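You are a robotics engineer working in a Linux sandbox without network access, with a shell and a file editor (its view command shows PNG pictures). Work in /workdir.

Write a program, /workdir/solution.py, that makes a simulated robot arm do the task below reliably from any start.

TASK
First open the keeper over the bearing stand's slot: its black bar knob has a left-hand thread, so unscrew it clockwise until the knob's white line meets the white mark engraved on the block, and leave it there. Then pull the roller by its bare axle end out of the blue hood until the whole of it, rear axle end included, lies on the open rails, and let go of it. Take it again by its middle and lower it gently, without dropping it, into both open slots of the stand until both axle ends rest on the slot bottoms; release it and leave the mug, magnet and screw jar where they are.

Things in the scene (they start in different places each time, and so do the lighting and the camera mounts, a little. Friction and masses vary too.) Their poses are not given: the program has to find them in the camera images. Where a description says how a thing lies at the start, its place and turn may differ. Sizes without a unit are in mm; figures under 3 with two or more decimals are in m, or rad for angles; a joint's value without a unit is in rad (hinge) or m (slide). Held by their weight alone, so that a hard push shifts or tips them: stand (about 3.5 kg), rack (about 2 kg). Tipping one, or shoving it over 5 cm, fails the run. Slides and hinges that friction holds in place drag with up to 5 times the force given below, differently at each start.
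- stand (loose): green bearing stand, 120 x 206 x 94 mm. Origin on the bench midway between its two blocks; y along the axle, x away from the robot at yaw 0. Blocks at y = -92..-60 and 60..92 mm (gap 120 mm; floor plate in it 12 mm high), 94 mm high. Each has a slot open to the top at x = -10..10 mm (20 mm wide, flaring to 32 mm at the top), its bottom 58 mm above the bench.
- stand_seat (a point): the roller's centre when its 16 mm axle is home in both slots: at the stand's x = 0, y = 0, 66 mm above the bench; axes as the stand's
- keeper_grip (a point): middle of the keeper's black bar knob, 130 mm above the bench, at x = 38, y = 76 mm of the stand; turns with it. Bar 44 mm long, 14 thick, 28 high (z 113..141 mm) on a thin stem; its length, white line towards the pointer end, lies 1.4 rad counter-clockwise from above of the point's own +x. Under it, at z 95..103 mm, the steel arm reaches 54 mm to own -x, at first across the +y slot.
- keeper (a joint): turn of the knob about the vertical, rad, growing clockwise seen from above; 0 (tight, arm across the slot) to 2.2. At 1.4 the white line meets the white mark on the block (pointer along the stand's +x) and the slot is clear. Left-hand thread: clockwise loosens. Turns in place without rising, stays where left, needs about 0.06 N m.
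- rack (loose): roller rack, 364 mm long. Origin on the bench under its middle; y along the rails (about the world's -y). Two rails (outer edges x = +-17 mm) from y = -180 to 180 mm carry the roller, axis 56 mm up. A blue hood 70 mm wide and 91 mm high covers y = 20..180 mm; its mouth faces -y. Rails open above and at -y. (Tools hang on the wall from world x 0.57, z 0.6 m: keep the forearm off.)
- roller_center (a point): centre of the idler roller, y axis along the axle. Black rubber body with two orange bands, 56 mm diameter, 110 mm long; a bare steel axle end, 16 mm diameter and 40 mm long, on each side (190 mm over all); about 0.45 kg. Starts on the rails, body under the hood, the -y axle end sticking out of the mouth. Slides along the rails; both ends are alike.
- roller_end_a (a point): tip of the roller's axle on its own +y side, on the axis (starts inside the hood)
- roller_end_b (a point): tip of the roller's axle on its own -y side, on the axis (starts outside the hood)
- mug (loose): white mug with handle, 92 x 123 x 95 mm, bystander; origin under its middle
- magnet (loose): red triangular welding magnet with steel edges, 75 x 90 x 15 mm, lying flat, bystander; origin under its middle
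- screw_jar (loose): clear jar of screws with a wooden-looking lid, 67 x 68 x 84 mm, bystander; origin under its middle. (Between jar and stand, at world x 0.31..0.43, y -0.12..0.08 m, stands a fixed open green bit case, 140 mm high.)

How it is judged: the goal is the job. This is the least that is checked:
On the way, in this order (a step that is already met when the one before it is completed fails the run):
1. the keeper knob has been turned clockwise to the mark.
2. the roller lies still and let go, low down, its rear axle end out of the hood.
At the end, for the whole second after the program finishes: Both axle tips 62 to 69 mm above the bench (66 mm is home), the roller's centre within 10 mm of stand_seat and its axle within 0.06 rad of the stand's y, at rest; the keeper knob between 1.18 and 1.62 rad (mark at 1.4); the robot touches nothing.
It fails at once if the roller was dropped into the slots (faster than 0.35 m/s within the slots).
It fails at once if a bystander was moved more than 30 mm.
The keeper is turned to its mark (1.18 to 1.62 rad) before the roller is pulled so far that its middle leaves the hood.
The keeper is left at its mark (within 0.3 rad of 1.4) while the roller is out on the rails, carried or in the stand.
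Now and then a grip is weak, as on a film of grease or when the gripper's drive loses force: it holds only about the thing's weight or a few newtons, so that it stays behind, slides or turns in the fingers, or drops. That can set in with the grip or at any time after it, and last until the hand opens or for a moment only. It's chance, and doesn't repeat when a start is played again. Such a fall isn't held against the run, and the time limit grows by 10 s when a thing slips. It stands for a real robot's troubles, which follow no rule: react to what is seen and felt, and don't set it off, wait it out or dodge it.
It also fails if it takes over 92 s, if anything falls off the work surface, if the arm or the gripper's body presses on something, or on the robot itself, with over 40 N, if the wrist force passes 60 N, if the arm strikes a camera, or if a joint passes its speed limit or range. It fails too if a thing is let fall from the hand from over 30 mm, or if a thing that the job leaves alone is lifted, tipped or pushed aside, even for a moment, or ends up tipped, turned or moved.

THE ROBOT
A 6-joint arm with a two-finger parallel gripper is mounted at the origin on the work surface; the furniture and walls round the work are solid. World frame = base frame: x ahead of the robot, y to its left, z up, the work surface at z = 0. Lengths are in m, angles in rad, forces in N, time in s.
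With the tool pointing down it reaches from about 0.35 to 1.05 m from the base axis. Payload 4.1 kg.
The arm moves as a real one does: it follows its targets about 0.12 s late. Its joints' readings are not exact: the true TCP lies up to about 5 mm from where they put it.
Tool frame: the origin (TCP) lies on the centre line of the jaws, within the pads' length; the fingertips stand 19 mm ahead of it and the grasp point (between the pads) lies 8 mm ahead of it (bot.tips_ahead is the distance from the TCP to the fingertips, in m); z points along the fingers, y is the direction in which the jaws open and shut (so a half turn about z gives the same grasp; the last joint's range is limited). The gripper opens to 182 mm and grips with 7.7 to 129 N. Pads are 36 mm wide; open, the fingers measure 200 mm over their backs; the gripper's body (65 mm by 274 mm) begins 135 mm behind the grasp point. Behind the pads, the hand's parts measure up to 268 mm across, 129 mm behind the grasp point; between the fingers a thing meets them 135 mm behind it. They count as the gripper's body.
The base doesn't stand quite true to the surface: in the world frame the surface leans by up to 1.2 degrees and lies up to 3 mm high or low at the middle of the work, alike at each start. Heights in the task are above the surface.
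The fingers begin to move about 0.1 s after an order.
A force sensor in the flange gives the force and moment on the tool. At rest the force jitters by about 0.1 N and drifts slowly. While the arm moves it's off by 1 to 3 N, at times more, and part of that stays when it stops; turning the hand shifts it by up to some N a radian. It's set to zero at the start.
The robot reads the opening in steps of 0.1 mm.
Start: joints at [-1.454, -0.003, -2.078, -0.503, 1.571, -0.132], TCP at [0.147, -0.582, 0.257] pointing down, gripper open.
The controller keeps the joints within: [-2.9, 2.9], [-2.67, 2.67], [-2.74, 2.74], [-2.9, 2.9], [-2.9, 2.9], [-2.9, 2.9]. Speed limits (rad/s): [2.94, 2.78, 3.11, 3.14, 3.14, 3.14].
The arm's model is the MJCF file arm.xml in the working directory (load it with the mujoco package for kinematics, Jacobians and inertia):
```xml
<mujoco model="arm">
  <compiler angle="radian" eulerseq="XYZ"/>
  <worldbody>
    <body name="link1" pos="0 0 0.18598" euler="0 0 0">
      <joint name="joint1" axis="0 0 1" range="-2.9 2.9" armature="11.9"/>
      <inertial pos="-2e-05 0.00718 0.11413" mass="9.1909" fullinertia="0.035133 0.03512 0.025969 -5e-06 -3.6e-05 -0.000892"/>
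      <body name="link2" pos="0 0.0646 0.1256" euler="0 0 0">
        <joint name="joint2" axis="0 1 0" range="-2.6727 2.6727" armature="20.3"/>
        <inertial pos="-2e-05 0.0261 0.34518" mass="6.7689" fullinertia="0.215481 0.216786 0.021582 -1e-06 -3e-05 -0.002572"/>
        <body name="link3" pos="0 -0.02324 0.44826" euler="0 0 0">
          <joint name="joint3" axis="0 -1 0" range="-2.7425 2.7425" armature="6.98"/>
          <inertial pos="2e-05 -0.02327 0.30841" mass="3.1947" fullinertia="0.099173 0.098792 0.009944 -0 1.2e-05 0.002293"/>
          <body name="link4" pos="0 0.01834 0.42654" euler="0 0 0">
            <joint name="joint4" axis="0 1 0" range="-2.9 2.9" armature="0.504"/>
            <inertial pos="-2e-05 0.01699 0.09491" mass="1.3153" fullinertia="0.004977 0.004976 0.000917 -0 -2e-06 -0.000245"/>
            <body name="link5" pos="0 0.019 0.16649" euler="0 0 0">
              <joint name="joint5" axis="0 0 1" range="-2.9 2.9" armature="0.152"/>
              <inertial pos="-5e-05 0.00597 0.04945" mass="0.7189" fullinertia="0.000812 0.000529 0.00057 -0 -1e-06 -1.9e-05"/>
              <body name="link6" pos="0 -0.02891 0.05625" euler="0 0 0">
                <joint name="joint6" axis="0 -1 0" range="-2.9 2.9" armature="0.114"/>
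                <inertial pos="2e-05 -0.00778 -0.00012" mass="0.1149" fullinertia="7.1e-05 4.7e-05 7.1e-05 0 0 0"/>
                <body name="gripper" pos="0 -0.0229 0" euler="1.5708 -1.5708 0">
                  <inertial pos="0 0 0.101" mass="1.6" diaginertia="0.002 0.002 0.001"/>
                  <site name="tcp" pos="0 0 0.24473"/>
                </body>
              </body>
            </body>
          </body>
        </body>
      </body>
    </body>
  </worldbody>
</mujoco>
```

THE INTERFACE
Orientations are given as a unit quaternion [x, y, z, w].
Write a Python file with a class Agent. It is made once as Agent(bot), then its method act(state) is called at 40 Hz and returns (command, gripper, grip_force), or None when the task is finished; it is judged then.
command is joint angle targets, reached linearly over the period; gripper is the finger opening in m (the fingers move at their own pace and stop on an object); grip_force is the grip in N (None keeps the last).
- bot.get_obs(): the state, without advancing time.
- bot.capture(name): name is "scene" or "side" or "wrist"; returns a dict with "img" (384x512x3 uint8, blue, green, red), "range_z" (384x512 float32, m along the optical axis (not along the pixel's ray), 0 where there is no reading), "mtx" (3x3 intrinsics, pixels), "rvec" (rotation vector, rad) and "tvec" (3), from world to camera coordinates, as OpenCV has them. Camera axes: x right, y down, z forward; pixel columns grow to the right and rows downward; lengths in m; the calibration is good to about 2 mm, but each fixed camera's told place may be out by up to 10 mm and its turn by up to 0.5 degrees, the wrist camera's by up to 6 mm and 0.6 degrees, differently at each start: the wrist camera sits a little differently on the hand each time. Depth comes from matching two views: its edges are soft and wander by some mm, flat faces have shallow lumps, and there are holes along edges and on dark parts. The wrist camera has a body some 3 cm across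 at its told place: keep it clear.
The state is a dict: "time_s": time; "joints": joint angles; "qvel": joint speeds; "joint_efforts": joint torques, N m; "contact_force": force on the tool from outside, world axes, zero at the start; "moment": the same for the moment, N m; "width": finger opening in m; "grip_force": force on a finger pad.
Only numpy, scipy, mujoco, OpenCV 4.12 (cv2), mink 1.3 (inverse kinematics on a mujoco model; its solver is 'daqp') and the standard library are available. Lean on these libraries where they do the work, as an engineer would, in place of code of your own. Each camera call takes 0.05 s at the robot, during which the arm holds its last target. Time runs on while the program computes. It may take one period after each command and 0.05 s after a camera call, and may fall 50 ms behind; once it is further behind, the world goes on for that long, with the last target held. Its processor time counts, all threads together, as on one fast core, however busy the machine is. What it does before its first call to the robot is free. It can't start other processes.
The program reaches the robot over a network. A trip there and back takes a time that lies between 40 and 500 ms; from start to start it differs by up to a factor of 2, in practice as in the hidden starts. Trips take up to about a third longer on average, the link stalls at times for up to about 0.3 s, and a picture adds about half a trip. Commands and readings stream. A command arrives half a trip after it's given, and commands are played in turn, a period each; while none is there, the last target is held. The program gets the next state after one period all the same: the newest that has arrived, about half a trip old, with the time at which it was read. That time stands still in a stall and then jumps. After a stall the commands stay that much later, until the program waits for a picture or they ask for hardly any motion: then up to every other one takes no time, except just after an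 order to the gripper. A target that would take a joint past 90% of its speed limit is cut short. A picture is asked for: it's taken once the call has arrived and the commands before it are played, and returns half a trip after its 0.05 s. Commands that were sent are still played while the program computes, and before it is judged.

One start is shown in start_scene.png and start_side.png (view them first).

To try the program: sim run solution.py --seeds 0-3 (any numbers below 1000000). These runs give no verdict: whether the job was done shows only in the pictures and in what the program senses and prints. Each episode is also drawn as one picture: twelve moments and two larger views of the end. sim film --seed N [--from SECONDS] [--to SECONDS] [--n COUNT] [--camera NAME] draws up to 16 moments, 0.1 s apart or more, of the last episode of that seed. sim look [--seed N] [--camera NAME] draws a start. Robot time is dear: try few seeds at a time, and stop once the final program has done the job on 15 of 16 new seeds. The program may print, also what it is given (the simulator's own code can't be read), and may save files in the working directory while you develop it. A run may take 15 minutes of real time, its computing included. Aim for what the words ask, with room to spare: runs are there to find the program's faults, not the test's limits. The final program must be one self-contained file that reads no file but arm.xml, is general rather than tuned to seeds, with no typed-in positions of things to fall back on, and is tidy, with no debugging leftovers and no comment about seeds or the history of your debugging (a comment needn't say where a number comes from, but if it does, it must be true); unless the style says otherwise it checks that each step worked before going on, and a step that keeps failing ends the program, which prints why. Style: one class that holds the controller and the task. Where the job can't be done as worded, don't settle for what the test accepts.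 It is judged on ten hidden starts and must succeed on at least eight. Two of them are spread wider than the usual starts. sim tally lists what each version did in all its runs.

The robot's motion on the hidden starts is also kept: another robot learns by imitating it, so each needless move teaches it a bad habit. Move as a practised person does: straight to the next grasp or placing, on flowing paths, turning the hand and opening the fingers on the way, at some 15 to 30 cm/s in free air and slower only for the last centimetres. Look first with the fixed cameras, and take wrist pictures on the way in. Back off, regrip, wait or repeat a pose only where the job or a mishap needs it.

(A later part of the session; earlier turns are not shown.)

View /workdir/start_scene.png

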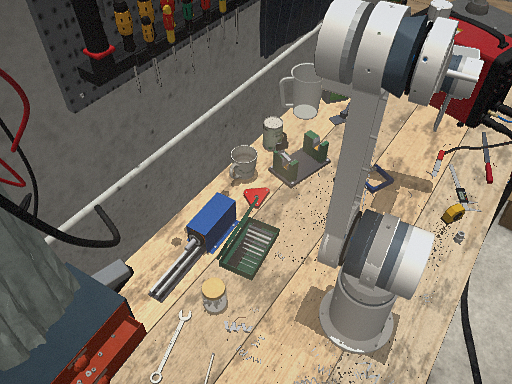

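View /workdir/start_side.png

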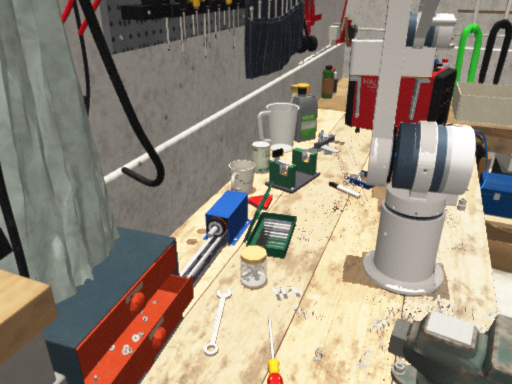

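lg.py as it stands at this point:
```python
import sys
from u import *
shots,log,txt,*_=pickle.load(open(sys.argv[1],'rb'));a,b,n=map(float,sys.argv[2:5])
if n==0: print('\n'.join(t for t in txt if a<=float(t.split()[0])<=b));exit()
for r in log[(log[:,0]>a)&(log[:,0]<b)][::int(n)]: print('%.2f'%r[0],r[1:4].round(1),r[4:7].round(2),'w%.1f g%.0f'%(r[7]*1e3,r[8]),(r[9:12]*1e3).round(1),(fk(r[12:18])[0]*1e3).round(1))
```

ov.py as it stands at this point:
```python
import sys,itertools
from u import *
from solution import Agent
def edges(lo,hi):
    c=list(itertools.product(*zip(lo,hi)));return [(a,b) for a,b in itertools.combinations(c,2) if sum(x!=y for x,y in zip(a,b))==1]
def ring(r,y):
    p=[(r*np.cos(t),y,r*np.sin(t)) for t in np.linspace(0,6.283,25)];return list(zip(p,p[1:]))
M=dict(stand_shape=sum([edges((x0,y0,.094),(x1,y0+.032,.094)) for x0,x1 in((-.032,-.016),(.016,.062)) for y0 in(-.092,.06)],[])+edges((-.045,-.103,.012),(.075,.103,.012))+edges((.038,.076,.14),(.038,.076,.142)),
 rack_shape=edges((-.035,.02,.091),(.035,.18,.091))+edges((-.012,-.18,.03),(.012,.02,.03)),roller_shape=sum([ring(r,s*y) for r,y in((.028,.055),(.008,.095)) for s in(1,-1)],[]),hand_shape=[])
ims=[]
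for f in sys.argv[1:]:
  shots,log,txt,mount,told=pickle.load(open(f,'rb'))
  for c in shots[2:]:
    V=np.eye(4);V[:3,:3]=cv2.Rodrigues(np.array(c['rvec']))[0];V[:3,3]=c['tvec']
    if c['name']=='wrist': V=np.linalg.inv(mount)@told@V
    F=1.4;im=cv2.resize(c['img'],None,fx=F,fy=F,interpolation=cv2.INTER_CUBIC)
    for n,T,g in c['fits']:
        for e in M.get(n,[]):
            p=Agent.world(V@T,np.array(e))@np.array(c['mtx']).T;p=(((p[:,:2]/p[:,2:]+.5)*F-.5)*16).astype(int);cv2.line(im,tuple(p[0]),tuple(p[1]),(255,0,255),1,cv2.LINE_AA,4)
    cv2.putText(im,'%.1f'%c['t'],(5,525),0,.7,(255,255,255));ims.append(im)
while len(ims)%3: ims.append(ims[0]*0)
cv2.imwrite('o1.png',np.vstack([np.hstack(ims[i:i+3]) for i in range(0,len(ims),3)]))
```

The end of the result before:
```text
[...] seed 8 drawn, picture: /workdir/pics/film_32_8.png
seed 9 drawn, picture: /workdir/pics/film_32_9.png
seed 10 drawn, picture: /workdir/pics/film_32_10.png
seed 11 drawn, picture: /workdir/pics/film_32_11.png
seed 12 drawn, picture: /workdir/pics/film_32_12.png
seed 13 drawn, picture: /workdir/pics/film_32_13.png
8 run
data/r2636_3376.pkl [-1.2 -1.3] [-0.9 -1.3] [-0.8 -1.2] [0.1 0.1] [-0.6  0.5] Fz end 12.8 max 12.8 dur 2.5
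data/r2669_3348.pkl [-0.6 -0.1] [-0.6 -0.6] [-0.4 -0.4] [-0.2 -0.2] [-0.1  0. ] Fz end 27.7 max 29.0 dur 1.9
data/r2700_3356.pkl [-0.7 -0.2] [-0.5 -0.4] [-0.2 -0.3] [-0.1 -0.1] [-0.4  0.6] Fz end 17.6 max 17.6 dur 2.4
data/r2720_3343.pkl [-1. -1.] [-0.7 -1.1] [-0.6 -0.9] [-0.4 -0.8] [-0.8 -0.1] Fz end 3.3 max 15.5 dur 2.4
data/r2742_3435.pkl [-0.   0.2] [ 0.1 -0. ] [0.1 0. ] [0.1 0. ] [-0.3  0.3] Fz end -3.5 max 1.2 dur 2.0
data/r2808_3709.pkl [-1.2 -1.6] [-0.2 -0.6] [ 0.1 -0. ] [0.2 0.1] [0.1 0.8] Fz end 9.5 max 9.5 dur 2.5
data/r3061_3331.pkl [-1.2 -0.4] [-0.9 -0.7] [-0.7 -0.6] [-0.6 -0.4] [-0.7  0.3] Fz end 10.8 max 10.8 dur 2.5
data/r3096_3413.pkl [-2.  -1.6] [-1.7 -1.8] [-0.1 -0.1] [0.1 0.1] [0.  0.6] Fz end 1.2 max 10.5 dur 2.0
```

```bash
cd /workdir; python lg.py data/r2808_3709.pkl 16.5 18.7 3; echo; python lg.py data/r2669_3348.pkl 17.4 18.3 1; echo;  python lg.py data/r2700_3356.pkl 12 14 3; python lg.py data/r2700_3356.pkl 14 16.3 10; python ov.py data/r2742_3435.pkl data/r2720_3343.pkl
```

View /workdir/o1.png

```text
16.52 [-0.6  0.9 -4.8] [ 0.03 -0.01  0.01] w55.6 g35 [ 379.5 -377.1  156. ] [ 378.2 -376.4  155.2]
16.59 [-0.   0.6 -3.5] [-0.01 -0.04  0.02] w55.8 g18 [ 379.5 -377.2  155.1] [ 378.6 -376.9  155.7]
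16.67 [-0.2  0.9 -4.5] [ 0.02 -0.03  0.01] w55.8 g18 [ 379.5 -377.4  152.6] [ 378.7 -377.1  155.8]
16.74 [ 0.1  1.  -3.8] [ 0.02 -0.02  0.01] w55.8 g18 [ 379.5 -377.6  148.5] [ 379.1 -377.7  156.3]
16.82 [-0.1  0.4 -2.4] [-0.04 -0.05  0.01] w55.8 g18 [ 379.5 -378.   144.1] [ 379.9 -378.7  156.1]
16.89 [ 0.   1.1 -3.2] [-0.03 -0.04  0.01] w55.8 g18 [ 379.5 -378.2  139.6] [ 380.3 -379.1  153.3]
16.97 [ 0.3  1.1 -3.9] [ 0.01 -0.02  0.01] w55.8 g18 [ 379.4 -378.3  135.1] [ 379.9 -378.7  148.1]
17.04 [-0.3  0.8 -3.6] [0.01 0.02 0.02] w55.8 g18 [ 379.4 -378.3  130.6] [ 379.1 -378.6  142.4]
17.12 [ 0.   1.5 -3.8] [ 0.03 -0.03  0.  ] w55.8 g18 [ 379.3 -378.4  126.1] [ 378.8 -378.5  137.2]
17.19 [-0.4  0.9 -3.8] [ 0.02 -0.04  0.01] w55.8 g18 [ 379.3 -378.4  121.6] [ 378.8 -378.5  132.6]
17.27 [-0.   0.5 -3.5] [ 0.01 -0.03  0.01] w55.8 g18 [ 379.2 -378.4  117.1] [ 378.9 -378.6  128.2]
17.34 [ 0.1  0.8 -3.8] [ 0.01 -0.03  0.  ] w55.8 g18 [ 379.2 -378.4  112.6] [ 378.9 -378.7  123.9]
17.42 [ 0.7  0.6 -3.5] [ 0.01 -0.03  0.  ] w55.8 g18 [ 379.1 -378.5  108.1] [ 378.9 -378.7  119.5]
17.49 [-0.2 -0.3 -4.2] [ 0.01 -0.03  0.  ] w55.8 g18 [ 379.1 -378.5  103.6] [ 378.9 -378.7  115. ]
17.57 [-0.6  0.6 -3.7] [ 0.02 -0.03  0.  ] w55.8 g18 [ 379.  -378.5   99.1] [ 378.9 -378.7  110.6]
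17.60 [-0.9  0.3 -4.2] [ 0.   -0.03  0.01] w55.8 g18 [ 378.9 -378.5   94.6] [ 378.9 -378.7  108.6]
17.60 [-0.9  0.3 -4.2] [ 0.   -0.03  0.01] w55.8 g18 [ 378.9 -378.5   90.1] [ 378.9 -378.7  108.6]
17.79 [-0.1  0.8 -5.3] [ 0.06 -0.01 -0.  ] w55.8 g18 [ 378.8 -378.6   85.6] [ 378.2 -377.8   98.2]
17.87 [-0.9  1.2 -4.3] [ 0.05  0.01 -0.  ] w55.8 g18 [ 378.8 -378.6   81.1] [ 378.5 -378.2   97.6]
17.94 [ 0.3 -0.1 -2.8] [-0.05 -0.07  0.  ] w55.8 g18 [ 378.7 -378.6   76.6] [ 379.5 -379.5   96.6]
18.02 [-0.3  0.5 -3.4] [-0.01 -0.05  0.02] w55.8 g18 [ 378.7 -378.6   72.5] [ 379.5 -379.5   92.7]
18.09 [ 0.   0.7 -4.2] [ 0.03 -0.01  0.  ] w55.8 g18 [ 378.7 -378.7   69.6] [ 379.1 -378.9   87.3]
18.17 [ 5.6  2.  -0.9] [ 0.65 -1.39 -0.44] w55.8 g18 [ 378.6 -378.7   68.7] [ 378.9 -378.5   82.1]
18.24 [ 6.   1.2 -1.5] [ 0.5  -1.42 -0.47] w55.8 g18 [ 378.6 -378.7   69.8] [ 379.1 -378.8   77.7]
18.32 [ 4.1  0.7 -3.4] [ 0.26 -1.1  -0.36] w55.8 g18 [ 378.6 -378.7   74.7] [ 379.  -378.7   73.4]
18.39 [ 4.6  0.9 -3.7] [ 0.23 -1.21 -0.4 ] w55.8 g18 [ 378.6 -378.7   83.8] [ 378.7 -378.3   69.8]
18.47 [ 5.7  0.9 -1.1] [-0.01 -1.58 -0.42] w55.8 g18 [ 378.6 -378.7   94.9] [ 378.6 -378.1   68.2]
18.54 [ 4.   1.6 -6.1] [ 0.2  -1.11 -0.35] w55.8 g18 [ 378.6 -378.7  106.2] [ 378.6 -378.2   68.5]
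18.62 [ 4.8 -0.2 -6.4] [-0.14 -1.16 -0.3 ] w55.8 g18 [ 378.6 -378.8  117.4] [ 377.4 -376.6   70.7]
18.69 [  6.3  -4.  -10.2] [-1.41 -1.69 -0.02] w55.8 g18 [ 378.6 -378.8  128.7] [ 375.4 -374.    76.7]

17.42 [ 0.1 -0.3 -4.7] [ 0.02 -0.02 -0.  ] w55.8 g18 [ 384.3 -300.5   91.8] [ 384.1 -300.8  102.3]
17.44 [-0.3 -0.1 -4.6] [ 0.01 -0.03  0.  ] w55.8 g18 [ 384.3 -300.5   90.3] [ 384.1 -300.8  100.8]
17.47 [-0.6 -0.6 -5.2] [ 0.03 -0.02 -0.  ] w55.8 g18 [ 384.3 -300.5   88.8] [ 384.1 -300.8   99.2]
17.49 [-0.  -0.1 -4.9] [ 0.01 -0.03 -0.  ] w55.8 g18 [ 384.3 -300.5   87.3] [ 384.1 -300.8   97.7]
17.52 [ 0.5 -0.1 -5.3] [ 0.02 -0.02  0.  ] w55.8 g18 [ 384.3 -300.5   85.8] [ 384.1 -300.8   96.3]
17.54 [ 0.5 -0.  -5.1] [ 0.03 -0.02  0.  ] w55.8 g18 [ 384.3 -300.5   84.3] [ 384.1 -300.8   94.7]
17.57 [ 0.3  0.1 -4.7] [ 0.01 -0.01 -0.01] w55.8 g18 [ 384.2 -300.6   82.8] [ 384.1 -300.8   93.2]
17.59 [ 0.3  0.2 -4.6] [ 0.02 -0.02  0.  ] w55.8 g18 [ 384.2 -300.6   81.3] [ 384.1 -300.8   91.8]
17.62 [ 0.8  0.1 -4.9] [ 0.02 -0.03 -0.  ] w55.8 g18 [ 384.2 -300.6   79.8] [ 384.1 -300.8   90.2]
17.64 [ 0.6 -0.3 -5. ] [ 0.01 -0.03  0.  ] w55.8 g18 [ 384.2 -300.6   78.3] [ 384.1 -300.8   88.8]
17.67 [ 0.  -0.7 -5.4] [ 0.02 -0.02  0.01] w55.8 g18 [ 384.2 -300.6   76.8] [ 384.1 -300.8   87.3]
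17.68 [ 0.6 -1.1 -4.9] [ 0.02 -0.02 -0.01] w55.8 g18 [ 384.2 -300.6   75.3] [ 384.1 -300.8   86.3]
17.72 [-0.1 -0.4 -4.9] [ 0.01 -0.02 -0.  ] w55.8 g18 [ 384.1 -300.6   73.8] [ 384.1 -300.8   84.3]
17.74 [-0.1 -0.5 -4.6] [ 0.02 -0.03 -0.  ] w55.8 g18 [ 384.1 -300.7   72.3] [ 384.1 -300.7   82.7]
17.77 [ 0.  -0.2 -4.3] [ 0.02 -0.02 -0.01] w55.8 g18 [ 384.1 -300.7   71. ] [ 384.1 -300.8   81.3]
17.79 [ 0.5  0.2 -4.2] [ 0.01 -0.02  0.  ] w55.8 g18 [ 384.1 -300.7   69.8] [ 384.1 -300.8   79.8]
17.82 [ 0.4 -0.1 -3.9] [ 0.02 -0.03  0.  ] w55.8 g18 [ 384.1 -300.7   68.7] [ 384.1 -300.7   78.2]
17.84 [-0.1 -0.3 -4.8] [ 0.01 -0.04  0.  ] w55.8 g18 [ 384.1 -300.7   67.8] [ 384.1 -300.7   76.8]
17.86 [-0.7 -0.7 -4.4] [ 0.01 -0.03 -0.01] w55.8 g18 [ 384.1 -300.7   67.2] [ 384.1 -300.7   75.8]
17.89 [-0.7 -0.5 -4.3] [ 0.   -0.04 -0.  ] w55.8 g18 [ 384.1 -300.7   66.7] [ 384.  -300.7   73.8]
17.92 [-0.7  0.  -4.3] [ 0.01 -0.08 -0.03] w55.8 g18 [ 384.1 -300.7   66.3] [ 384.  -300.6   72.3]
17.94 [-0.1 -0.1 -4.5] [ 0.03 -0.2  -0.06] w55.8 g18 [ 384.1 -300.7   66.1] [ 383.9 -300.6   70.9]
17.97 [ 0.7 -0.1 -5.2] [ 0.05 -0.37 -0.12] w55.8 g18 [ 384.1 -300.7   66. ] [ 383.9 -300.5   69.6]
17.99 [-12.   11.4  29. ] [ 3.22  3.29 -0.44] w55.8 g18 [ 384.1 -300.7   66. ] [ 384.  -300.6   68.7]
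18.02 [-11.4   8.1  27.5] [ 2.39  3.13 -0.24] w55.8 g18 [ 384.1 -300.7   66. ] [ 384.2 -301.    68.2]
18.04 [-10.1   7.6  28.6] [ 2.18  2.92 -0.16] w55.8 g18 [ 384.1 -300.7   66. ] [ 384.5 -301.3   67.8]
18.07 [-10.9   7.5  27.4] [ 2.13  3.07 -0.11] w55.8 g18 [ 384.1 -300.7   66. ] [ 384.7 -301.6   67.5]
18.09 [-10.5   8.1  28. ] [ 2.24  2.93 -0.15] w55.8 g18 [ 384.1 -300.7   66. ] [ 384.9 -301.7   67.3]
18.12 [-10.9   8.4  27.7] [ 2.34  2.98 -0.16] w55.8 g18 [ 384.1 -300.7   66. ] [ 385.  -301.8   67.2]
18.14 [-1.1 -1.5  2.1] [-0.2   0.21  0.04] w56.2 g1 [ 384.1 -300.7   66. ] [ 385.  -301.8   67. ]
18.17 [-1.4  0.9 -0.8] [0.14 0.12 0.  ] w58.6 g0 [ 384.1 -300.7   66. ] [ 384.9 -301.6   66.8]
18.18 [ 1.2 -1.3  1.3] [-0.09 -0.16  0.  ] w61.1 g0 [ 384.1 -300.7   66. ] [ 384.9 -301.6   66.7]
18.22 [-0.2 -0.2 -0. ] [-0.   -0.05  0.  ] w67.6 g0 [ 384.1 -300.7   66. ] [ 384.7 -301.5   66.5]
18.24 [ 0.1  0.  -0.5] [ 0.06 -0.02 -0.  ] w71.9 g0 [ 384.1 -300.7   66. ] [ 384.7 -301.4   66.4]
18.27 [ 0.2 -0.4  0.3] [ 0.01 -0.03 -0.  ] w74.4 g0 [ 384.1 -300.7   66.1] [ 384.6 -301.3   66.3]
18.29 [-0.3 -0.3 -0. ] [ 0.03 -0.02 -0.01] w75.9 g0 [ 384.1 -300.7   66.5] [ 384.5 -301.2   66.3]

12.08 [-1.  -1.  -0.5] [-0.3   0.46 -0.  ] w78.0 g0 [534.7 207.6 114.6] [533.7 207.4 116.3]
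12.16 [-1.1 -0.7 -0.6] [-0.29  0.49  0.  ] w78.0 g0 [534.6 207.5 112.5] [533.2 207.  115.1]
12.23 [-0.1 -1.3  0.6] [-0.27  0.4   0.  ] w78.0 g0 [534.2 207.1 106.1] [533.7 206.7 114.5]
12.31 [-1.2 -1.6 -0.2] [-0.35  0.55 -0.02] w78.0 g0 [533.9 206.7  96. ] [533.6 205.9 112.1]
12.38 [ 0.2 -0.8  1.8] [-0.25  0.38 -0.03] w78.0 g0 [533.6 206.4  84.8] [536.1 205.4 110. ]
12.46 [-1.  -0.2  2.5] [-0.13  0.41 -0.02] w78.0 g0 [533.6 206.3  74.3] [537.5 205.8 103.1]
12.53 [-0.5 -0.4  0.4] [-0.04  0.51  0.02] w78.0 g0 [533.6 206.3  65.9] [536.4 207.1  91.2]
12.61 [-0.7  0.7 -1.2] [-0.04  0.56  0.03] w78.0 g0 [533.6 206.3  60.1] [534.2 207.7  77.9]
12.68 [-0.1 -0.5 -0.9] [-0.08  0.57  0.  ] w78.0 g0 [533.6 206.3  56.3] [532.3 207.1  66.4]
12.76 [-0.5 -1.7 -1.8] [-0.09  0.57  0.  ] w78.0 g0 [533.6 206.3  54.3] [530.8 206.3  58.2]
12.83 [-1.7 -1.4 -1.3] [-0.1   0.62 -0.  ] w78.0 g0 [533.6 206.3  53.9] [530.3 206.1  53.7]
12.90 [-1.  -1.3  0.2] [-0.09  0.54 -0.01] w78.0 g0 [533.6 206.3  53.8] [531.1 206.2  52.4]
12.98 [-0.9 -1.1  0.4] [-0.08  0.53 -0.01] w78.0 g0 [533.6 206.3  53.8] [532.4 206.5  52.7]
13.06 [-0.6 -0.9  0.3] [-0.07  0.51 -0.  ] w77.7 g0 [533.6 206.3  53.8] [533.2 206.7  53.5]
13.13 [-1.  -1.1  0.3] [-0.08  0.54  0.01] w66.1 g0 [533.6 206.3  53.8] [533.4 206.8  53.8]
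13.21 [ 0.1 -1.3 -1.9] [-0.09  0.52  0.02] w55.6 g35 [533.6 206.3  53.8] [533.5 206.8  54. ]
13.28 [ 0.6 -1.1 -2.2] [-0.08  0.36 -0.  ] w55.6 g35 [533.6 206.3  54.3] [533.5 206.7  54. ]
13.36 [ 0.6 -0.9 -2.4] [-0.08  0.36  0.  ] w55.6 g35 [533.6 206.3  57.7] [533.5 206.8  54. ]
13.43 [ 0.5 -1.  -2.4] [-0.08  0.35  0.  ] w55.6 g35 [533.6 206.3  65.6] [533.5 206.8  54. ]
13.51 [-1.3 -1.3 -7. ] [-0.2   1.09 -0.01] w55.6 g35 [533.6 206.3  76.3] [533.7 206.8  55.3]
13.57 [-1.5 -0.5 -9.2] [-0.23  1.18 -0.01] w55.6 g35 [533.6 206.3  87.6] [533.7 206.8  58.9]
13.65 [-0.1 -1.  -7. ] [-0.2   1.08 -0.  ] w55.6 g35 [533.6 206.3  98.8] [535.4 207.2  68.9]
13.73 [-0.  -0.6 -5.6] [-0.17  0.96 -0.01] w55.6 g35 [533.6 206.3 110.1] [537.6 207.8  83.4]
13.81 [-0.1 -0.8 -5.3] [-0.17  0.96 -0.  ] w55.6 g35 [533.4 205.5 121.8] [538.8 208.   96.4]
13.88 [-0.3 -0.5 -4.9] [-0.18  0.95  0.01] w55.6 g35 [532.2 201.4 135.1] [538.9 208.1 108.3]
13.96 [-0.4 -0.7 -4.7] [-0.08  0.96  0.03] w55.6 g35 [529.7 192.7 150.8] [538.1 207.9 119.6]
14.01 [-1.9  1.6 -6.3] [0.13 1.09 0.09] w55.6 g35 [527.6 185.3 162.1] [536.8 207.5 127.2]
14.26 [-1.6  0.7 -4.8] [-0.02  0.89  0.05] w55.6 g35 [512.5 132.  190. ] [528.5 178.2 179.2]
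14.51 [ 0.5 -0.1 -6.8] [-0.21  0.85  0.01] w55.6 g35 [493.5  64.6 190.1] [512.6 117.2 196.6]
14.76 [-0.6 -0.7 -6.2] [-0.22  0.68 -0.  ] w55.6 g35 [474.4  -2.7 190.2] [493.   48.3 194.8]
15.00 [ 0.6  1.5 -6. ] [-0.24  0.64  0.01] w55.6 g35 [455.3 -70.1 190.3] [469.7 -16.6 189.7]
15.26 [-0.3 -0.6 -7.1] [-0.3   0.36 -0.  ] w55.6 g35 [ 436.2 -137.4  190.4] [450.  -85.5 189.1]
15.51 [-1.4 -0.4 -6.4] [-0.3   0.22 -0.01] w55.6 g35 [ 417.2 -204.8  190.5] [ 433.7 -151.5  192.7]
15.76 [-1.5 -0.8 -4.6] [-0.32  0.07  0.01] w55.6 g35 [ 399.1 -268.4  188.6] [ 415.2 -219.2  192.6]
16.01 [-2.8 -1.5 -6.1] [-0.45  0.28  0.03] w55.6 g35 [ 395.8 -280.1  161.1] [ 400.3 -272.5  184.6]
```

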